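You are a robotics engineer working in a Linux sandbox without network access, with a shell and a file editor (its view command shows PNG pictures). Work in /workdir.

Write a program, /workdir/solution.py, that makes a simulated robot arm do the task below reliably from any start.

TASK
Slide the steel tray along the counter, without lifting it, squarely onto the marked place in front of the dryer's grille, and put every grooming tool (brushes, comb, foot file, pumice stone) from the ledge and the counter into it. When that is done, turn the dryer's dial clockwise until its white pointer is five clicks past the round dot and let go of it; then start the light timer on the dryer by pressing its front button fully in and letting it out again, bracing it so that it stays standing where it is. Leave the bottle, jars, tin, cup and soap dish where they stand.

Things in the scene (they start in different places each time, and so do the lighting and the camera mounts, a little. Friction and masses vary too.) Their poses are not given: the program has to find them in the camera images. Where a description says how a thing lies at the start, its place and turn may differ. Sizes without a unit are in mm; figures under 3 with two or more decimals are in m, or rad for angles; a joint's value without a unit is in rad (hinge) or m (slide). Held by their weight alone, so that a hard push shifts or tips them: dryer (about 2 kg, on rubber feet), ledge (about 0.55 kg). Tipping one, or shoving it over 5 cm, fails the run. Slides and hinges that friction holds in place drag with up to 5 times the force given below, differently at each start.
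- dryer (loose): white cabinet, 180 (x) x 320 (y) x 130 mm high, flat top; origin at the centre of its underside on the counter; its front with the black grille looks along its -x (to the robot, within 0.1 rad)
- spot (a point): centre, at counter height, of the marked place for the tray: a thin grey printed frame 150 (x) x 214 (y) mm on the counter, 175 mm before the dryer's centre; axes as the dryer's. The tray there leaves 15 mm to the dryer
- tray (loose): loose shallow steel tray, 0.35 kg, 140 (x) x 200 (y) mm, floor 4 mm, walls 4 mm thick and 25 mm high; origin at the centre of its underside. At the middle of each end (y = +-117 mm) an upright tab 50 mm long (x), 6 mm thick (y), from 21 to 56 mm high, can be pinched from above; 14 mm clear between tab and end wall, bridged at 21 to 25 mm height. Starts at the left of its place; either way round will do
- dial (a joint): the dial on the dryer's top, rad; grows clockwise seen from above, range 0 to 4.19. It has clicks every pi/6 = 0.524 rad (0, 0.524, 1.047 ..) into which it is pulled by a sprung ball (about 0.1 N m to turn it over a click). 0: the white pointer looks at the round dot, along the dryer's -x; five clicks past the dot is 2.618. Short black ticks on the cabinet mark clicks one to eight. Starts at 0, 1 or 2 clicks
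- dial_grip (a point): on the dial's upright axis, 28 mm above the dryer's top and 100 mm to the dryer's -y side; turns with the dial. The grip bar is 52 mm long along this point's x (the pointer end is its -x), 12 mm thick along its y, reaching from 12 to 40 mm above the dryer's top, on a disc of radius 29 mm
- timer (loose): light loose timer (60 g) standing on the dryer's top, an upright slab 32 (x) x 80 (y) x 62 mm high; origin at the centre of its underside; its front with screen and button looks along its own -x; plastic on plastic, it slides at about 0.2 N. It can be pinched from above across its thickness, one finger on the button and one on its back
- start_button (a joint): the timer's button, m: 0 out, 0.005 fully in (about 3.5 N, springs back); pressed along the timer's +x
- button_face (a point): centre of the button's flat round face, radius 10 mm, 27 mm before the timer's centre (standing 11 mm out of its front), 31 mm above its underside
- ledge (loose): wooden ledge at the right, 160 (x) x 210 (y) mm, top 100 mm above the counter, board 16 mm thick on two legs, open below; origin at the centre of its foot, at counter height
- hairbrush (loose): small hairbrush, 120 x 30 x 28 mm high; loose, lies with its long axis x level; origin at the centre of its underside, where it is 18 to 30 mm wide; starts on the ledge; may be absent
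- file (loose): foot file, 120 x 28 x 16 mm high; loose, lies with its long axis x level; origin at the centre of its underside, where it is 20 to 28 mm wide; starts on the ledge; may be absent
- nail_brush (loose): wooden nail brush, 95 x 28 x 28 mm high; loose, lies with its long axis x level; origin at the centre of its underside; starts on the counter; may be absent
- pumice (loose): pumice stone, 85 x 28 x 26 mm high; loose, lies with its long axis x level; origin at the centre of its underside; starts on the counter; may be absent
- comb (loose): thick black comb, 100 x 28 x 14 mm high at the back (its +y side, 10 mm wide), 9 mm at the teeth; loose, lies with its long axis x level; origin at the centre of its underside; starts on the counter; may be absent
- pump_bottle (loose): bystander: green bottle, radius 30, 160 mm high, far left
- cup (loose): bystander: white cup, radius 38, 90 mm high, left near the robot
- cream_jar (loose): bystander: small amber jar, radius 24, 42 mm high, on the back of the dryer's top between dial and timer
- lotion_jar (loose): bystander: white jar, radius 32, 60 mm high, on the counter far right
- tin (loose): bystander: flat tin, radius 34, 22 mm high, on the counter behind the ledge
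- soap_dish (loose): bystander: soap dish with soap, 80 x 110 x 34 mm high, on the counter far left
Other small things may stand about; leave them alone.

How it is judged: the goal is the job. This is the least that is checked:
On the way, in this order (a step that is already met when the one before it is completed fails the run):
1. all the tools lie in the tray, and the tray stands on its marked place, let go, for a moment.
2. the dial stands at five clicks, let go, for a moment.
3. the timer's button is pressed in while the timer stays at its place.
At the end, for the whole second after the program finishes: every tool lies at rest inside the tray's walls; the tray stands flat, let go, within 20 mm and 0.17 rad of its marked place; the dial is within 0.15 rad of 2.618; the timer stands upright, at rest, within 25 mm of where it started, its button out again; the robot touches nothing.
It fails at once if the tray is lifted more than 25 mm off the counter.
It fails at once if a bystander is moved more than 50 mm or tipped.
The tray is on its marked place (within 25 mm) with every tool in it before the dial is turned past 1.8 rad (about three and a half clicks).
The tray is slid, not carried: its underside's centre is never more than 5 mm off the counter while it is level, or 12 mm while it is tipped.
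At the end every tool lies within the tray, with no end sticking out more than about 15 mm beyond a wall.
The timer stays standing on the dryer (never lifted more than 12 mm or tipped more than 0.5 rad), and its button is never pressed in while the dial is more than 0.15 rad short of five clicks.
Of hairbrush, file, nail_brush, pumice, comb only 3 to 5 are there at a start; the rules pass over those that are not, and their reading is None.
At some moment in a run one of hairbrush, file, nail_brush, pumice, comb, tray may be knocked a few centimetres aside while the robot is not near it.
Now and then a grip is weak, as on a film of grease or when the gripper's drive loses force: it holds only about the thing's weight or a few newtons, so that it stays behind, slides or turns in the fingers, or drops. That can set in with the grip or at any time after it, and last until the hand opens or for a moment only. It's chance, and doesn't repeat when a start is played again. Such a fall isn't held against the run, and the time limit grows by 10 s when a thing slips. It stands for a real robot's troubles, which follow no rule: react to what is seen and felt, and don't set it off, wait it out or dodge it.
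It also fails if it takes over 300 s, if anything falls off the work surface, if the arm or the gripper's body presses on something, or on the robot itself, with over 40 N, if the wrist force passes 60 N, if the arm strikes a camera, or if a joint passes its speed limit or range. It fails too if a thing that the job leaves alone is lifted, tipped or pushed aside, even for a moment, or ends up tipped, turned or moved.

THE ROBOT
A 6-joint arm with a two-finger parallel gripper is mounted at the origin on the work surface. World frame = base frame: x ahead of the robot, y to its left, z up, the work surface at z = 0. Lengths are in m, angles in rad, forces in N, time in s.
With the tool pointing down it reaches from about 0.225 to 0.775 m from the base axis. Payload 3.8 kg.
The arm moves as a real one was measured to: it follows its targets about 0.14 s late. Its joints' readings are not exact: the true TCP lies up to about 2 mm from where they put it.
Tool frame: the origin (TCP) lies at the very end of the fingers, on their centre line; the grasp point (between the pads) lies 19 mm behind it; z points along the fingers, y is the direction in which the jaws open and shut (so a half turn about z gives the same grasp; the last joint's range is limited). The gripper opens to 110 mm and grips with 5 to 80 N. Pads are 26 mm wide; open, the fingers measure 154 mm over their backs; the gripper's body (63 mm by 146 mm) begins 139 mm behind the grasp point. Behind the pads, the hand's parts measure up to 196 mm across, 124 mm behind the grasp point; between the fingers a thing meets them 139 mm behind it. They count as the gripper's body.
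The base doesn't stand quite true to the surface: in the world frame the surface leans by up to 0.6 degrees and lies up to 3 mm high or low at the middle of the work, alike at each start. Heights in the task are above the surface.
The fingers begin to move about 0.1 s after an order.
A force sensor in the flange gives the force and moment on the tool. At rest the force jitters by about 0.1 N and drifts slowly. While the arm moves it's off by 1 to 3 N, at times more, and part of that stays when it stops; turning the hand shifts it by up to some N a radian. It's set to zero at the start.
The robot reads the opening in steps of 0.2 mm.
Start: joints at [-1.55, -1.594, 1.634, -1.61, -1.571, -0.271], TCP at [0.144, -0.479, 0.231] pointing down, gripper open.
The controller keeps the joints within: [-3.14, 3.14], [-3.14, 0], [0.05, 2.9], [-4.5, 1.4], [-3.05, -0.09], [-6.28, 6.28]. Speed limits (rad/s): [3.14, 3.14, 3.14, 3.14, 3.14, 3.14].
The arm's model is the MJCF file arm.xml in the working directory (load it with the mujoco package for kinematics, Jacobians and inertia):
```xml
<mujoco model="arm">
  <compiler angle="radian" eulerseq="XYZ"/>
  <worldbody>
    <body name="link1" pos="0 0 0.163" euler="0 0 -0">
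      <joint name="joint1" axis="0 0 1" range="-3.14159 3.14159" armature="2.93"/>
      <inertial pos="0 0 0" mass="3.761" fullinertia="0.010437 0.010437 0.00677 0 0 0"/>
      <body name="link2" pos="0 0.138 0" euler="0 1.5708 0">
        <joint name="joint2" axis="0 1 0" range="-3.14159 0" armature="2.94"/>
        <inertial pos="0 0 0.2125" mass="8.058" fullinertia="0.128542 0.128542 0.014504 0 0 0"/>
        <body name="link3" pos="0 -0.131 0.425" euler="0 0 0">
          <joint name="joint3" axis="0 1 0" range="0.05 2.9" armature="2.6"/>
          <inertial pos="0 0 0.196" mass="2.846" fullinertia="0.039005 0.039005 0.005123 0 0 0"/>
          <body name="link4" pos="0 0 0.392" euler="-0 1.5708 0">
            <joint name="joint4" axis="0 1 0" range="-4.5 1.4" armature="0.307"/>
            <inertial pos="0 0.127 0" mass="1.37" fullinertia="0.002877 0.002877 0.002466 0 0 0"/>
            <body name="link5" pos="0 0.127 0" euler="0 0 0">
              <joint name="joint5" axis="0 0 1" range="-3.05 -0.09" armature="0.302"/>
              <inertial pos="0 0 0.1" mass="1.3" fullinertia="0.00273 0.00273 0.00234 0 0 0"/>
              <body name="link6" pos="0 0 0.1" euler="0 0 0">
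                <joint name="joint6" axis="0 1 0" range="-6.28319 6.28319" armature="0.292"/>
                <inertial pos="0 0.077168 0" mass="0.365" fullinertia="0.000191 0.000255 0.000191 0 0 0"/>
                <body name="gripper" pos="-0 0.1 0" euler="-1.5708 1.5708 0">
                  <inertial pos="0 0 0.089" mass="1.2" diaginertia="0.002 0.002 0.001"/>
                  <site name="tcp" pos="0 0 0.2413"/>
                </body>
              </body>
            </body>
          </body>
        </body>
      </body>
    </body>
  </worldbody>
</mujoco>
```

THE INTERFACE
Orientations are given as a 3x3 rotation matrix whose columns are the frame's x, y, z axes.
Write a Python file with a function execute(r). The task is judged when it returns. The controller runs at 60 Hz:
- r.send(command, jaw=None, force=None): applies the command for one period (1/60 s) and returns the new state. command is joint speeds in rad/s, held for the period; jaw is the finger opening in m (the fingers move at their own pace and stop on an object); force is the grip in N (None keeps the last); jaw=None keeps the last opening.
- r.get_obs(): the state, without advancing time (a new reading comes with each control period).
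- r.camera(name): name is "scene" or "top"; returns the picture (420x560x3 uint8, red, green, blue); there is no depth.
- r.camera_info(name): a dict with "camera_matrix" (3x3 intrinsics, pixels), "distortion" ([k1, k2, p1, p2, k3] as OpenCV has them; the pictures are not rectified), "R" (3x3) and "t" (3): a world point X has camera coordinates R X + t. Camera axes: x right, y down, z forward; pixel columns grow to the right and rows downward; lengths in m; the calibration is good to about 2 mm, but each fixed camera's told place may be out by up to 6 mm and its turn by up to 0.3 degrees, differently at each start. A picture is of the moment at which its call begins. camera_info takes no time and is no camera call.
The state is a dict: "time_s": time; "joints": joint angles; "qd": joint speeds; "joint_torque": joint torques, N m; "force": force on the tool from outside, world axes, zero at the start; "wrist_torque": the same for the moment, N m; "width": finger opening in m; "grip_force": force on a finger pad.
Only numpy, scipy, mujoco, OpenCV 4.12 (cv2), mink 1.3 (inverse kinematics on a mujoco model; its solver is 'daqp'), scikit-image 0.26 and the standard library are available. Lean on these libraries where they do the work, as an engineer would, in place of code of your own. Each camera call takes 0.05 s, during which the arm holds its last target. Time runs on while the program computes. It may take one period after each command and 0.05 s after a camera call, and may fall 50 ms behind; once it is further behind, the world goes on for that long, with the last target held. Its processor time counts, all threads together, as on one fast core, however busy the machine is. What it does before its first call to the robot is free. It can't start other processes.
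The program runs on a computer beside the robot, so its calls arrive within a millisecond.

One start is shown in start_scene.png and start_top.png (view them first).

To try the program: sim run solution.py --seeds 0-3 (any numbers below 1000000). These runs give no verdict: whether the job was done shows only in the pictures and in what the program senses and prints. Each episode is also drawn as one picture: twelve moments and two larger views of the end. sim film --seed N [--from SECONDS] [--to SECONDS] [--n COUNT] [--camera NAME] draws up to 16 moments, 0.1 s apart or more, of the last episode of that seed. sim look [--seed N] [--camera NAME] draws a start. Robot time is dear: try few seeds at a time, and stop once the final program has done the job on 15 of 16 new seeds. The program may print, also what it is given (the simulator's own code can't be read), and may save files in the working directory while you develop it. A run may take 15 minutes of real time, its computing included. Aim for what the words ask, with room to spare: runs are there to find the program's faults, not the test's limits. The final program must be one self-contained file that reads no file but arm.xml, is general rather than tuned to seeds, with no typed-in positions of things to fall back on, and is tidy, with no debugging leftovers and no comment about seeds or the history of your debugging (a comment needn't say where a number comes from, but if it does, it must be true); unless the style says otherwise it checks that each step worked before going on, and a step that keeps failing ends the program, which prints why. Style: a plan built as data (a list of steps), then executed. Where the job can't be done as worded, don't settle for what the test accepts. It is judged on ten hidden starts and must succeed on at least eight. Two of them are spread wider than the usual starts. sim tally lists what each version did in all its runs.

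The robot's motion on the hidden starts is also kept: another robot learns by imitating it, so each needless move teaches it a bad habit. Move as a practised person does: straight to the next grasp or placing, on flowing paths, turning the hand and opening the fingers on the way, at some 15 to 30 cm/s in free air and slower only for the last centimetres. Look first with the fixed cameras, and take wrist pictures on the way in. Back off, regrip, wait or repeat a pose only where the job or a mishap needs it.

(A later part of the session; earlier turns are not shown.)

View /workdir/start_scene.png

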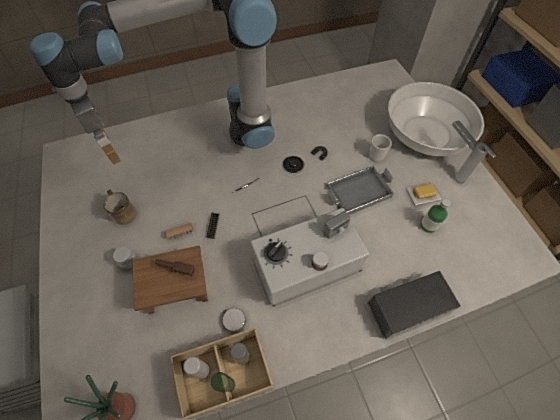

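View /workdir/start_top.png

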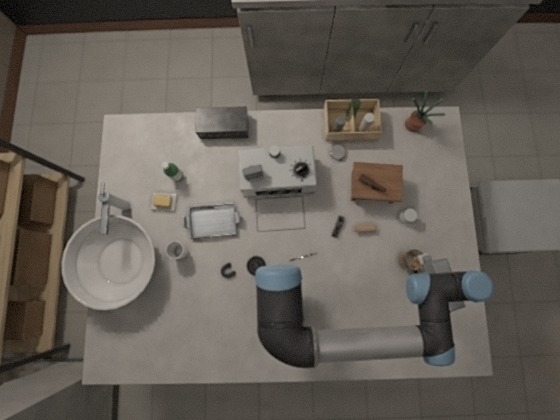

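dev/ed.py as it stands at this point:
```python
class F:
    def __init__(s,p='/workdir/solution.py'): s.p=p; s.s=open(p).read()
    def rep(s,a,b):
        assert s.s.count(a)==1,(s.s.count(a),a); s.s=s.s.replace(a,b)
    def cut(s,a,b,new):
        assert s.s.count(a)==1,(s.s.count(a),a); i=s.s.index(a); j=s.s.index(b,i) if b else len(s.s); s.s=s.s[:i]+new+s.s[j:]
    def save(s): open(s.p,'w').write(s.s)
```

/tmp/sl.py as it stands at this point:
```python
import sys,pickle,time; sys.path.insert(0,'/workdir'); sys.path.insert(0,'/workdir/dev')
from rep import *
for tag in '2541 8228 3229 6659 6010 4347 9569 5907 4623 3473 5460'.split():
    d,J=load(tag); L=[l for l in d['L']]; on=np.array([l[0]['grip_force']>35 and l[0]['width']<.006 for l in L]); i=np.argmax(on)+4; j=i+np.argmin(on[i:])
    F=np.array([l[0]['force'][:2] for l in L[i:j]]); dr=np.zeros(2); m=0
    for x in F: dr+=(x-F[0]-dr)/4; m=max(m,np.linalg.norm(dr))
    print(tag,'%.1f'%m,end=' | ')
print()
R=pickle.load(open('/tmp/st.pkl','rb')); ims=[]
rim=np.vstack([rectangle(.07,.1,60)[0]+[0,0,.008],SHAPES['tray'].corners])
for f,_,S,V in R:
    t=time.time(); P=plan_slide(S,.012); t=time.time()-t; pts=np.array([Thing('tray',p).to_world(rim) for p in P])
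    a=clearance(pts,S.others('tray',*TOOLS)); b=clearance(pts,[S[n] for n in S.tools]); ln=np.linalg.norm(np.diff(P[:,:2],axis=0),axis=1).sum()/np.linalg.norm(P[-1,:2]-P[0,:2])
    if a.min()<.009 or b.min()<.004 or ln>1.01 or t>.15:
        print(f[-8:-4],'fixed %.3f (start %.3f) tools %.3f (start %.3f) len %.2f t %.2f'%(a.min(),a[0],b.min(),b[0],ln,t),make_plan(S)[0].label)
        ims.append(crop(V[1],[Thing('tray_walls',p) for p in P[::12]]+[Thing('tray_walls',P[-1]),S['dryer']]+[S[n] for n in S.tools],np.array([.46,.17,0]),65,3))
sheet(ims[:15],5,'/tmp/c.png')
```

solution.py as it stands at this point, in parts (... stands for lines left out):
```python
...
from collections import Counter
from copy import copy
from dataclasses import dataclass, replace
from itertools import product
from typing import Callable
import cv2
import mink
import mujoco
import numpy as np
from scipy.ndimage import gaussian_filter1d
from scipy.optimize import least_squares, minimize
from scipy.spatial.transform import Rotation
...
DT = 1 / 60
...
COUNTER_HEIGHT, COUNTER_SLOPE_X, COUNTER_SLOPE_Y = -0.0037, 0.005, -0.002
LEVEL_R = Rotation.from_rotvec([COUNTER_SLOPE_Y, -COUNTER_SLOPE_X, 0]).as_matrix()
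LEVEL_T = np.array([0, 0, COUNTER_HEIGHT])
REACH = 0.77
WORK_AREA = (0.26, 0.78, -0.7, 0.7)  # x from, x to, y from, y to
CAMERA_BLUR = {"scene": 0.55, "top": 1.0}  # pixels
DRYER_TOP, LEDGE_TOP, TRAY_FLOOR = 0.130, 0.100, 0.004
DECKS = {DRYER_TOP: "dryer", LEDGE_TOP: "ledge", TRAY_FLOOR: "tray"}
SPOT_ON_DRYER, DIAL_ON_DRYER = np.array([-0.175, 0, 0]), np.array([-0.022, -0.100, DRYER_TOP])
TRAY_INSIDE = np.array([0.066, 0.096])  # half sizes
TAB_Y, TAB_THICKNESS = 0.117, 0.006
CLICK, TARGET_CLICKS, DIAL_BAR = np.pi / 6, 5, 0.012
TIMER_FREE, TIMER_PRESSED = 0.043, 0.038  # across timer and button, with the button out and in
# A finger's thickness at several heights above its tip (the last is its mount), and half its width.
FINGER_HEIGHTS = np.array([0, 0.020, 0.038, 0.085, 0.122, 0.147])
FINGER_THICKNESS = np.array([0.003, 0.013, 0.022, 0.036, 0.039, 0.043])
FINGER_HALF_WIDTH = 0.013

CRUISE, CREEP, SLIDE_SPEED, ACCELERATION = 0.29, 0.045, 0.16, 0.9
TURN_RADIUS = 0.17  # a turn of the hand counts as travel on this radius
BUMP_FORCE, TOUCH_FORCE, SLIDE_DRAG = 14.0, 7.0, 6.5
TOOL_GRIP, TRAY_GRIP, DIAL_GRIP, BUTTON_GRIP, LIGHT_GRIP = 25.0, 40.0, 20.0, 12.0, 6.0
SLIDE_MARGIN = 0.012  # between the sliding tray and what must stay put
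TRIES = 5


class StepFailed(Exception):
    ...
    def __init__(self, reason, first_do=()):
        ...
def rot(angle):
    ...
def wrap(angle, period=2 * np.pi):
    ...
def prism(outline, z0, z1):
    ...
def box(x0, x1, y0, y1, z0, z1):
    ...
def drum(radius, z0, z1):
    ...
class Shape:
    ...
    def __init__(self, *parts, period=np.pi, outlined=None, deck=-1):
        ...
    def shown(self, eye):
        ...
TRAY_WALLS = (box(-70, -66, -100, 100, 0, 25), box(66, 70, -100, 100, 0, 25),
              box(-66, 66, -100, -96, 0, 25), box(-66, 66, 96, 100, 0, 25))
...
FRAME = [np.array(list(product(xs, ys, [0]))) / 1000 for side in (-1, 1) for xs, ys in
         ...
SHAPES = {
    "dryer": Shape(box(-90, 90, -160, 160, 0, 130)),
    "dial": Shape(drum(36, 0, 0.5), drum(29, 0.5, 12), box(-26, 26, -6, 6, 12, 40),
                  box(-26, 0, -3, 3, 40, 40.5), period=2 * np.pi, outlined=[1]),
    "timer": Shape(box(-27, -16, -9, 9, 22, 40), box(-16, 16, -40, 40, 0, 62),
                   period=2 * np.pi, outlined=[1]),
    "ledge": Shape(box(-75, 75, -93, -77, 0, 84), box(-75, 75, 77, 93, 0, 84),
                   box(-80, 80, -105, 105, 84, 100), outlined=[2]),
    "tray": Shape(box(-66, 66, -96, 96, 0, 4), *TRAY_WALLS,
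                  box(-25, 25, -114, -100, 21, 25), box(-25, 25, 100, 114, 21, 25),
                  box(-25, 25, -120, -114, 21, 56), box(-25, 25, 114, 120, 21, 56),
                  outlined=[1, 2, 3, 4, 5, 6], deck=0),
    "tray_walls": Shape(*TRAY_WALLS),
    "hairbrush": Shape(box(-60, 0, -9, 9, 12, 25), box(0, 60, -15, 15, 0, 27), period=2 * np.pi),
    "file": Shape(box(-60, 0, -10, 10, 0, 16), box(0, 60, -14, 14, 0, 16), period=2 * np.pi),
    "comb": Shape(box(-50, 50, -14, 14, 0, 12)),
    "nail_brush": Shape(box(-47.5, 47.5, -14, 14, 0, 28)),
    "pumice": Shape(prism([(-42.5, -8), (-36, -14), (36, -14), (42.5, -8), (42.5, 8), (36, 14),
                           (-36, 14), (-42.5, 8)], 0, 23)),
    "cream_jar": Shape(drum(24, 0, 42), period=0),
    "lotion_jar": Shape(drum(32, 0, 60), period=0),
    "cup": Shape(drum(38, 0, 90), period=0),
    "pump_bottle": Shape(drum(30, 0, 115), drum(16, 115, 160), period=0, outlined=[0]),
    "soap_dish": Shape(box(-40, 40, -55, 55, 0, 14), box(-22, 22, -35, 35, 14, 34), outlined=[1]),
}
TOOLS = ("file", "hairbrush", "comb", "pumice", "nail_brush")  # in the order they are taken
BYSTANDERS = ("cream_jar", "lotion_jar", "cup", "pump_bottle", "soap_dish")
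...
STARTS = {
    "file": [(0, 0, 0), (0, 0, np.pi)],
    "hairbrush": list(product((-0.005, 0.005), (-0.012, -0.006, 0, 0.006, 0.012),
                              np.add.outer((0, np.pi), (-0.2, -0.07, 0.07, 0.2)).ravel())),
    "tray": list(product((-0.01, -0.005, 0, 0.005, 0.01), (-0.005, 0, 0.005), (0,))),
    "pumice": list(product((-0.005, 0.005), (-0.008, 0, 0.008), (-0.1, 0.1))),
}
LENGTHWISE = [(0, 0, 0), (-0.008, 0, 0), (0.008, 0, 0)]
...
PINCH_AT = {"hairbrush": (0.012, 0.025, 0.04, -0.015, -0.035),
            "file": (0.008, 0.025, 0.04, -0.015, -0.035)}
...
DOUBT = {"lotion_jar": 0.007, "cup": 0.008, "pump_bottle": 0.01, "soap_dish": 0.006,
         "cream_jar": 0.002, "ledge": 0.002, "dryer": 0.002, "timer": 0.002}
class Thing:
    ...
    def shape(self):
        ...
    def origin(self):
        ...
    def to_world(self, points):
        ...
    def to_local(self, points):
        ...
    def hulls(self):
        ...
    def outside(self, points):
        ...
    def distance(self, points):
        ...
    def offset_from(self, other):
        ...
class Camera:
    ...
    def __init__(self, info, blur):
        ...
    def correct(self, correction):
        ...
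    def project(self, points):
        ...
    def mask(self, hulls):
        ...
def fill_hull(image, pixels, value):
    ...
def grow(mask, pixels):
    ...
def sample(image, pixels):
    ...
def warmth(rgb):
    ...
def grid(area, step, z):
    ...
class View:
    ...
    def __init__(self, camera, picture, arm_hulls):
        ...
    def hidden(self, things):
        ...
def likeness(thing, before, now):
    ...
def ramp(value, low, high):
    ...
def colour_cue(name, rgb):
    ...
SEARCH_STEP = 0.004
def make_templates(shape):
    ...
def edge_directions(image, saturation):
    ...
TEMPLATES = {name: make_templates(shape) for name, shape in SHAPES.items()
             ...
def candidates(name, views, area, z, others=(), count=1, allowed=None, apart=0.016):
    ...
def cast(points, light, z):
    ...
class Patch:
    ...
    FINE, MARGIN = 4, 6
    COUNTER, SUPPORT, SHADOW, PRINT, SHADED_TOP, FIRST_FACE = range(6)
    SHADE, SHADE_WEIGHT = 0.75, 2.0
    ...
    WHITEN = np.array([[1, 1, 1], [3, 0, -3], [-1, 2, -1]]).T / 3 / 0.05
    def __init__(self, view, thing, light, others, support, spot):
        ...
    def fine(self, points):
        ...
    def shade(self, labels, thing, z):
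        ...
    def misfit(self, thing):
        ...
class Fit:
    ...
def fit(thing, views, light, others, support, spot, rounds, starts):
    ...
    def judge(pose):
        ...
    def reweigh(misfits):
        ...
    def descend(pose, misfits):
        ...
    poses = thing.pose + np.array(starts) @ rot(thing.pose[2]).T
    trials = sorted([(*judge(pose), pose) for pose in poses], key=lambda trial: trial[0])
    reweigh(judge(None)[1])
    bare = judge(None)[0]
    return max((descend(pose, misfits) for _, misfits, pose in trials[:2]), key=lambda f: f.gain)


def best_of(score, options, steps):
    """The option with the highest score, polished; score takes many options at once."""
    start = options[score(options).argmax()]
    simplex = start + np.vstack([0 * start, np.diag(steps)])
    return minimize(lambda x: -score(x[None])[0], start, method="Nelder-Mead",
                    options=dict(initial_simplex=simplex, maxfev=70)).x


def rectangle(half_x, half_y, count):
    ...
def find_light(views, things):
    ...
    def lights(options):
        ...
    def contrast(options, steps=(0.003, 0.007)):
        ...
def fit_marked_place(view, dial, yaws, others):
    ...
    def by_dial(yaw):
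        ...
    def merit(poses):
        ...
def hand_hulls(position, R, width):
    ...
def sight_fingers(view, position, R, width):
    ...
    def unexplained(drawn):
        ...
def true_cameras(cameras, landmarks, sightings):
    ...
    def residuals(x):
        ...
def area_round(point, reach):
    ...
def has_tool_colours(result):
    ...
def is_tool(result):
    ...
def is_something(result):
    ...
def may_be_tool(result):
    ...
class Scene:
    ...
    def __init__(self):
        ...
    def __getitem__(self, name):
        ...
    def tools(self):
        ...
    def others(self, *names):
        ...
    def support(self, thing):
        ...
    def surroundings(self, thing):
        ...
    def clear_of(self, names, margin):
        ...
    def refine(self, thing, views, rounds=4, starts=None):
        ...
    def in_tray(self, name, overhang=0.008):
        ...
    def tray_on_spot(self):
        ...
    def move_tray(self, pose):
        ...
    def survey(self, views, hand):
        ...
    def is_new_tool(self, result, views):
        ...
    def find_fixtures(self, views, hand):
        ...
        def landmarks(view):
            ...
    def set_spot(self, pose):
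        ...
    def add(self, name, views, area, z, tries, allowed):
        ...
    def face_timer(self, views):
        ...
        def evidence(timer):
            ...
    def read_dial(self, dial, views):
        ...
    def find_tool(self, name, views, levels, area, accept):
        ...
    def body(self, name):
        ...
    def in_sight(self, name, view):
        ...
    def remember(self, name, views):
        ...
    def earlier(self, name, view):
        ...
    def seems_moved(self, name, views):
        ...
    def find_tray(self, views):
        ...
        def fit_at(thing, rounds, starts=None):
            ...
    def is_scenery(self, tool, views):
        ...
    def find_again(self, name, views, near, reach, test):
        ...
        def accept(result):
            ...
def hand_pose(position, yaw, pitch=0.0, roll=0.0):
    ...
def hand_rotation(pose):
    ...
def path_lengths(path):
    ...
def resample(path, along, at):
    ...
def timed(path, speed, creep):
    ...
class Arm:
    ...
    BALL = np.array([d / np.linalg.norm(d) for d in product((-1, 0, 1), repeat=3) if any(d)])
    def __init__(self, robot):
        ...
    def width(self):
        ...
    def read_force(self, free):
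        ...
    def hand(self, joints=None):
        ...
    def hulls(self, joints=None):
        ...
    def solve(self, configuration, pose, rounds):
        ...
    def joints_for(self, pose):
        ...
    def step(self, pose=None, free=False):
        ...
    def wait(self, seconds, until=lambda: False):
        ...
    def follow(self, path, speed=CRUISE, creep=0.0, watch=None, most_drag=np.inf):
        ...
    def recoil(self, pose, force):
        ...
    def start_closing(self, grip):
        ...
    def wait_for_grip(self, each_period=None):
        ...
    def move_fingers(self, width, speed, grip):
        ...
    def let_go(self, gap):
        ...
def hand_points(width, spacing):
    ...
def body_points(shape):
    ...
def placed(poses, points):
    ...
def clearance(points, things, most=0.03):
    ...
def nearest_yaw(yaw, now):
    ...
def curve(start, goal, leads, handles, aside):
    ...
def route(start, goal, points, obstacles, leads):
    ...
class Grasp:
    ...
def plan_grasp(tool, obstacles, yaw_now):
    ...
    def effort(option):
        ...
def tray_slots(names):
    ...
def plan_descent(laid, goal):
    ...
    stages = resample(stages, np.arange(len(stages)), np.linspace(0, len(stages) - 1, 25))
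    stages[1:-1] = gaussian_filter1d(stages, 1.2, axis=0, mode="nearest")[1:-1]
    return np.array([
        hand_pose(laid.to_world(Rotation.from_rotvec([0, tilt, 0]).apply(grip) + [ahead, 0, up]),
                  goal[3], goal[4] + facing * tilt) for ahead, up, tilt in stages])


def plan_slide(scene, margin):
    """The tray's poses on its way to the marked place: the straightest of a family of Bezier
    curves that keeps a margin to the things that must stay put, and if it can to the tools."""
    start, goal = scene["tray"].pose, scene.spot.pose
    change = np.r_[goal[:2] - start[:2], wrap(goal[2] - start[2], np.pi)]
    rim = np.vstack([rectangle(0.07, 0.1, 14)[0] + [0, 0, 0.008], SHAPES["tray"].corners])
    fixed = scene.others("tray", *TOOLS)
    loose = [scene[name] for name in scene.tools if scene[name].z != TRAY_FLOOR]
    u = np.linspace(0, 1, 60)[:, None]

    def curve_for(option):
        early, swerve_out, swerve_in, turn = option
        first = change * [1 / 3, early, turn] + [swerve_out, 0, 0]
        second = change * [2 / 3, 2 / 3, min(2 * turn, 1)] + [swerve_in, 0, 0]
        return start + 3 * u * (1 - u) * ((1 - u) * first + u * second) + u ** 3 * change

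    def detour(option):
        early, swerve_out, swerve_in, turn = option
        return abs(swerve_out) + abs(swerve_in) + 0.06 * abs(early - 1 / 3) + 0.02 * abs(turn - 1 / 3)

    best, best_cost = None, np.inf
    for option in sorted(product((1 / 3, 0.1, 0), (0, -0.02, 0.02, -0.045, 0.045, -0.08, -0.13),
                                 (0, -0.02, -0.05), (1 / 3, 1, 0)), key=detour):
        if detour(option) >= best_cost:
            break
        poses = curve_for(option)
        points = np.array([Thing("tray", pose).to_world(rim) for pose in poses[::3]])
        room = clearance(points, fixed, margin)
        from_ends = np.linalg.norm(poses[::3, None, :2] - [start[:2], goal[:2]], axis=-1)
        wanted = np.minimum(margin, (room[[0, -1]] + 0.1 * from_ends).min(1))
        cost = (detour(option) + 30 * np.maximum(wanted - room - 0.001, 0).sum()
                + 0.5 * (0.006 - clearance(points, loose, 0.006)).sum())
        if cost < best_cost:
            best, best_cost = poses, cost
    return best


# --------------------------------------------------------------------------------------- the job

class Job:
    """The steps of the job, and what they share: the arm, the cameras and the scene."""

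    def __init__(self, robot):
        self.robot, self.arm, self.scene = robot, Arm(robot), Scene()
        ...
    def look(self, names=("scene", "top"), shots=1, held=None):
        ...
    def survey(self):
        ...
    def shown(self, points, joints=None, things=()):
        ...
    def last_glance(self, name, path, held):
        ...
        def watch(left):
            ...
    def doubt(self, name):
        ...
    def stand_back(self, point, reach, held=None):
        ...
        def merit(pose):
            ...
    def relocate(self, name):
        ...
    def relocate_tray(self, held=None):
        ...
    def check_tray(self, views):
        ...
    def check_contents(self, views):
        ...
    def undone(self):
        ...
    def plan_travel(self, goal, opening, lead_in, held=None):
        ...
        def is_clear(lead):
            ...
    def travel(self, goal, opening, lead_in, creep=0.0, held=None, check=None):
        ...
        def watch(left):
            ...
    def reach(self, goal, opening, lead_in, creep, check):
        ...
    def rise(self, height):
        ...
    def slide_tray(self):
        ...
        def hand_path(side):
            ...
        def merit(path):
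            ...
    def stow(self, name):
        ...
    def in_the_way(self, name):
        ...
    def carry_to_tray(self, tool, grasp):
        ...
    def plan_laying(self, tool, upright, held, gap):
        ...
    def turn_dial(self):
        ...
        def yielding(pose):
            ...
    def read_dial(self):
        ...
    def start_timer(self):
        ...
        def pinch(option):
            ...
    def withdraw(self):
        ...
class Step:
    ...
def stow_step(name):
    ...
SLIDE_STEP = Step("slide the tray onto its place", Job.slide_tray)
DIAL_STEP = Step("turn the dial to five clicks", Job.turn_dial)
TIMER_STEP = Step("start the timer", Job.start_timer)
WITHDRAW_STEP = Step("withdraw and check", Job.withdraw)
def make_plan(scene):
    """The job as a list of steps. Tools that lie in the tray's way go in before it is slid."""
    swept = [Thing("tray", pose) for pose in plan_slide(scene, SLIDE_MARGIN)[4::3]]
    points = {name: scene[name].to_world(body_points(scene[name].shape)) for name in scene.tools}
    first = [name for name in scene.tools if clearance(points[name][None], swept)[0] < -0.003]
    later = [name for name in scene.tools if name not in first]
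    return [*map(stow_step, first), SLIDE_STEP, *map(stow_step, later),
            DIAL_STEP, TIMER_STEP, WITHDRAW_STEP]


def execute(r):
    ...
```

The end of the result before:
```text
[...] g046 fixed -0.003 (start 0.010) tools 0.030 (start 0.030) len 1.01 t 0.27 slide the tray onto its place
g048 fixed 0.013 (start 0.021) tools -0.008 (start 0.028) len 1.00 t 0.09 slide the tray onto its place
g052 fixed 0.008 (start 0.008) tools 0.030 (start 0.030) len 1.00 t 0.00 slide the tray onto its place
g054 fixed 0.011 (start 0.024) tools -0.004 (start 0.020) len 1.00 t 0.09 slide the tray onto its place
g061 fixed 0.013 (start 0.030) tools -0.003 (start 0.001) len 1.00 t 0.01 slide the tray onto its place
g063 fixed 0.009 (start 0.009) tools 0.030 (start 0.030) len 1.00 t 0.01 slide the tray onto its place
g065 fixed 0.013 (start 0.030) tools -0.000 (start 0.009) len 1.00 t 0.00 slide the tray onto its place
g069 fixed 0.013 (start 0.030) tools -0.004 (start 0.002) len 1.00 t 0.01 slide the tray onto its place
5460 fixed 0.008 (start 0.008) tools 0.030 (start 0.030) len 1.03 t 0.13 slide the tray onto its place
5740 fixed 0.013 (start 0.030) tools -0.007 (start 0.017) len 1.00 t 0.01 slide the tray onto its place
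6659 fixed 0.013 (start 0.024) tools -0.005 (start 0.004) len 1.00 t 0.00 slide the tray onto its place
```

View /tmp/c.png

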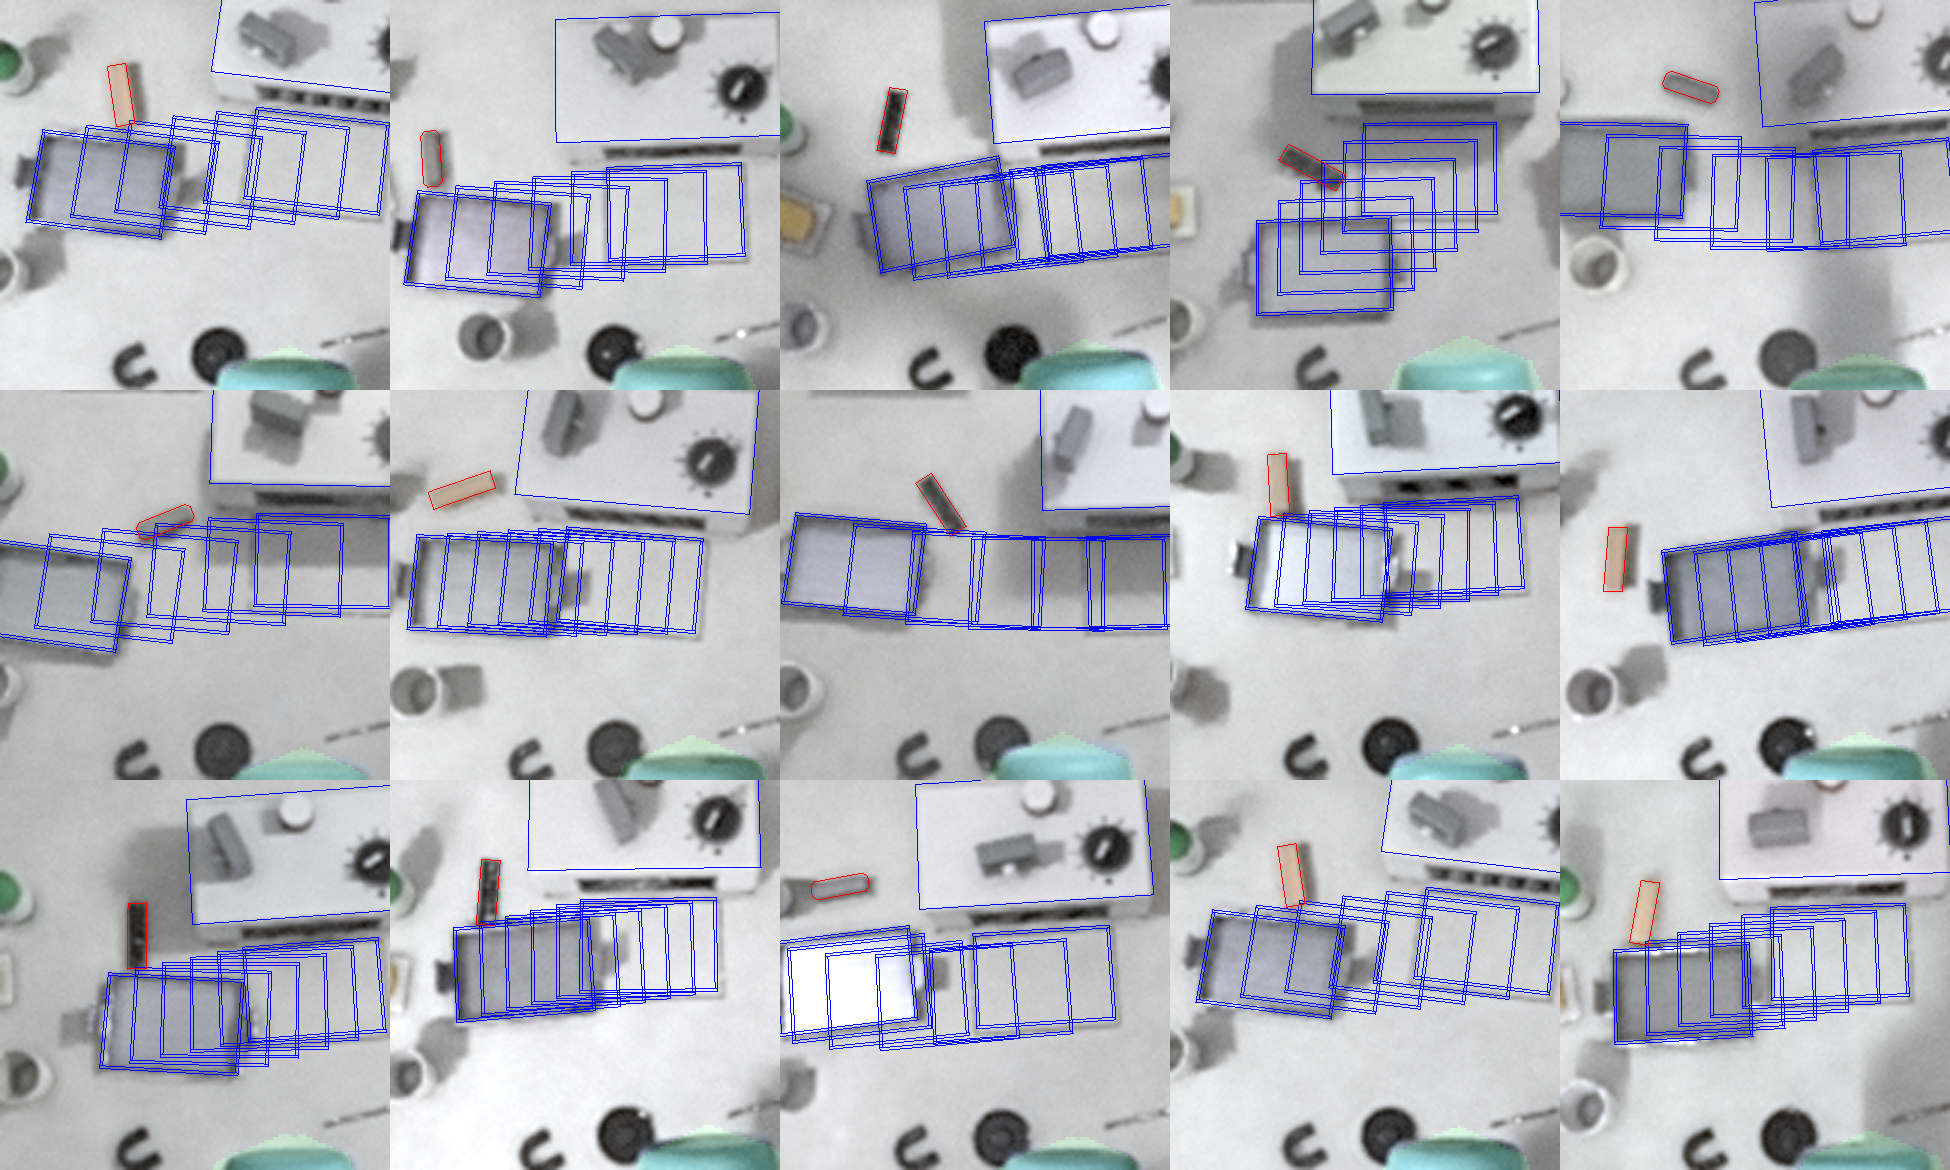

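```bash
cd /workdir && export OPENBLAS_NUM_THREADS=1 OMP_NUM_THREADS=1; cd dev; cat > e17.py <<'E'
from ed import F
f=F()
R=f.rep
f.cut('''def plan_slide(scene, margin):''','''# --------------------------------------------------------------------------------------- the job''','''def gap_to_tray(poses, things):
    """For each of some poses of the tray, the room between its walls and the nearest thing."""
    gaps = np.full(len(poses), np.inf)
    for thing in things:
        outline = thing.shape.parts[0][0]
        if thing.name in ("dryer", "ledge", *TOOLS):
            outline = np.vstack([rectangle(*thing.shape.half, 9)[0], thing.shape.corners])[:, :2]
        x, y = (thing.to_world(np.c_[outline, 0 * outline[:, 0]])[:, :2] - poses[:, None, :2]).T
        cos, sin = np.cos(poses[:, 2]), np.sin(poses[:, 2])
        beyond = np.abs([cos * x + sin * y, cos * y - sin * x]).T - SHAPES["tray_walls"].half
        gap = np.linalg.norm(beyond.clip(0), axis=-1) + np.minimum(beyond.max(-1), 0)
        gaps = np.minimum(gaps, gap.min(1) - DOUBT.get(thing.name, 0))
    return gaps


def plan_slide(scene, margin):
    """The tray's poses on its way to the marked place: the straightest Bezier curve that keeps a
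    margin to the things that must stay put, and if it can to the loose tools."""
    start, goal = scene["tray"].pose, scene.spot.pose
    change = np.r_[goal[:2] - start[:2], wrap(goal[2] - start[2], np.pi)]
    standing = [thing for thing in scene.others("tray") if thing.z == 0]
    fixed = [thing for thing in standing if thing.name not in TOOLS]
    loose = [thing for thing in standing if thing.name in TOOLS]
    tips = np.array([corner for corner in SHAPES["tray"].corners if corner[2] == 0 or corner[2] > 0.05])
    u = np.linspace(0, 1, 60)[:, None]

    def curve_for(bends):
        """bends: how far the two inner control points lie from those of the straight way."""
        first, second = np.outer([1 / 3, 2 / 3], change) + bends.reshape(2, 3) / [1, 1, 0.1]
        return start + 3 * u * (1 - u) * ((1 - u) * first + u * second) + u ** 3 * change

    def cost(bends):
        poses = curve_for(bends)[np.r_[0:6, 6:59:3, 59]]
        corners = np.array([Thing("tray", pose).to_world(tips) for pose in poses])
        room = np.minimum(gap_to_tray(poses, fixed), clearance(corners, fixed, margin))
        from_ends = np.linalg.norm(poses[:, None, :2] - [start[:2], goal[:2]], axis=-1)
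        wanted = np.minimum(margin, (room[[0, -1]] - 0.001 + 0.1 * from_ends).min(1))
        return (np.linalg.norm(bends) + 40 * max((wanted - room).max(), 0)
                + 12 * np.clip(0.006 - gap_to_tray(poses, loose).min(), 0, 0.012))

    best = np.zeros(6)
    if cost(best) > 0:
        options = np.array([(out, early * -change[1], 0, into, late * change[1], 0)
                            for out, early, into, late in product(
                                (0.02, -0.02, -0.06), (0, 0.33, -0.3), (0, -0.04), (0, 0.3))])
        best = best_of(lambda many: -np.array([cost(bends) for bends in many]),
                       np.vstack([best, options]), [0.01, 0.02, 0.005] * 2, 120)
    return curve_for(best)


''')
R('''def best_of(score, options, steps):''','''def best_of(score, options, steps, tries=70):''')
R("maxfev=70","maxfev=tries")
f.cut('''    swept = [Thing''','''    later = [''','''    slide = plan_slide(scene, SLIDE_MARGIN)
    first = [name for name in scene.tools
             if scene[name].z == 0 and gap_to_tray(slide, [scene[name]]).min() < -0.003]
''')
R("14.0, 7.0, 6.5","14.0, 7.0, 6.0")
f.save()
E
python e17.py; cd ..; sed -i '3,8d' /tmp/sl.py; sed -i 's/b=clearance(pts,\[S\[n\] for n in S.tools\])/b=gap_to_tray(P,[S[n] for n in S.tools if S[n].z==0])/' /tmp/sl.py; python /tmp/sl.py
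```

View /tmp/c.png

```text
g001 fixed 0.013 (start 0.030) tools 0.006 (start 0.018) len 1.00 t 0.17 slide the tray onto its place
g005 fixed 0.012 (start 0.012) tools 0.006 (start 0.006) len 1.00 t 0.16 slide the tray onto its place
g015 fixed 0.013 (start 0.030) tools 0.006 (start 0.007) len 1.00 t 0.17 slide the tray onto its place
g033 fixed -0.001 (start -0.000) tools 0.037 (start 0.037) len 1.04 t 0.16 slide the tray onto its place
g036 fixed 0.013 (start 0.030) tools 0.004 (start 0.042) len 1.14 t 0.17 slide the tray onto its place
g046 fixed 0.008 (start 0.010) tools 0.040 (start 0.040) len 1.01 t 0.18 slide the tray onto its place
g048 fixed 0.013 (start 0.021) tools 0.005 (start 0.028) len 1.01 t 0.16 slide the tray onto its place
g052 fixed 0.008 (start 0.008) tools 0.036 (start 0.038) len 1.00 t 0.00 slide the tray onto its place
g054 fixed 0.013 (start 0.024) tools 0.006 (start 0.020) len 1.02 t 0.18 slide the tray onto its place
g058 fixed 0.012 (start 0.030) tools 0.051 (start 0.051) len 1.00 t 0.17 slide the tray onto its place
g061 fixed 0.013 (start 0.030) tools 0.001 (start 0.001) len 1.00 t 0.16 slide the tray onto its place
g063 fixed 0.009 (start 0.009) tools 0.052 (start 0.052) len 1.00 t 0.17 slide the tray onto its place
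g065 fixed 0.013 (start 0.030) tools 0.005 (start 0.009) len 1.00 t 0.16 slide the tray onto its place
g069 fixed 0.013 (start 0.030) tools 0.002 (start 0.002) len 1.00 t 0.17 slide the tray onto its place
g070 fixed 0.011 (start 0.030) tools 0.064 (start 0.341) len 1.00 t 0.15 slide the tray onto its place
2541 fixed 0.012 (start 0.029) tools 0.025 (start 0.354) len 1.00 t 0.16 slide the tray onto its place
5460 fixed 0.008 (start 0.008) tools 0.056 (start 0.056) len 1.02 t 0.18 slide the tray onto its place
5740 fixed 0.013 (start 0.030) tools 0.006 (start 0.017) len 1.00 t 0.17 slide the tray onto its place
6659 fixed 0.013 (start 0.024) tools 0.002 (start 0.003) len 1.00 t 0.18 slide the tray onto its place
```

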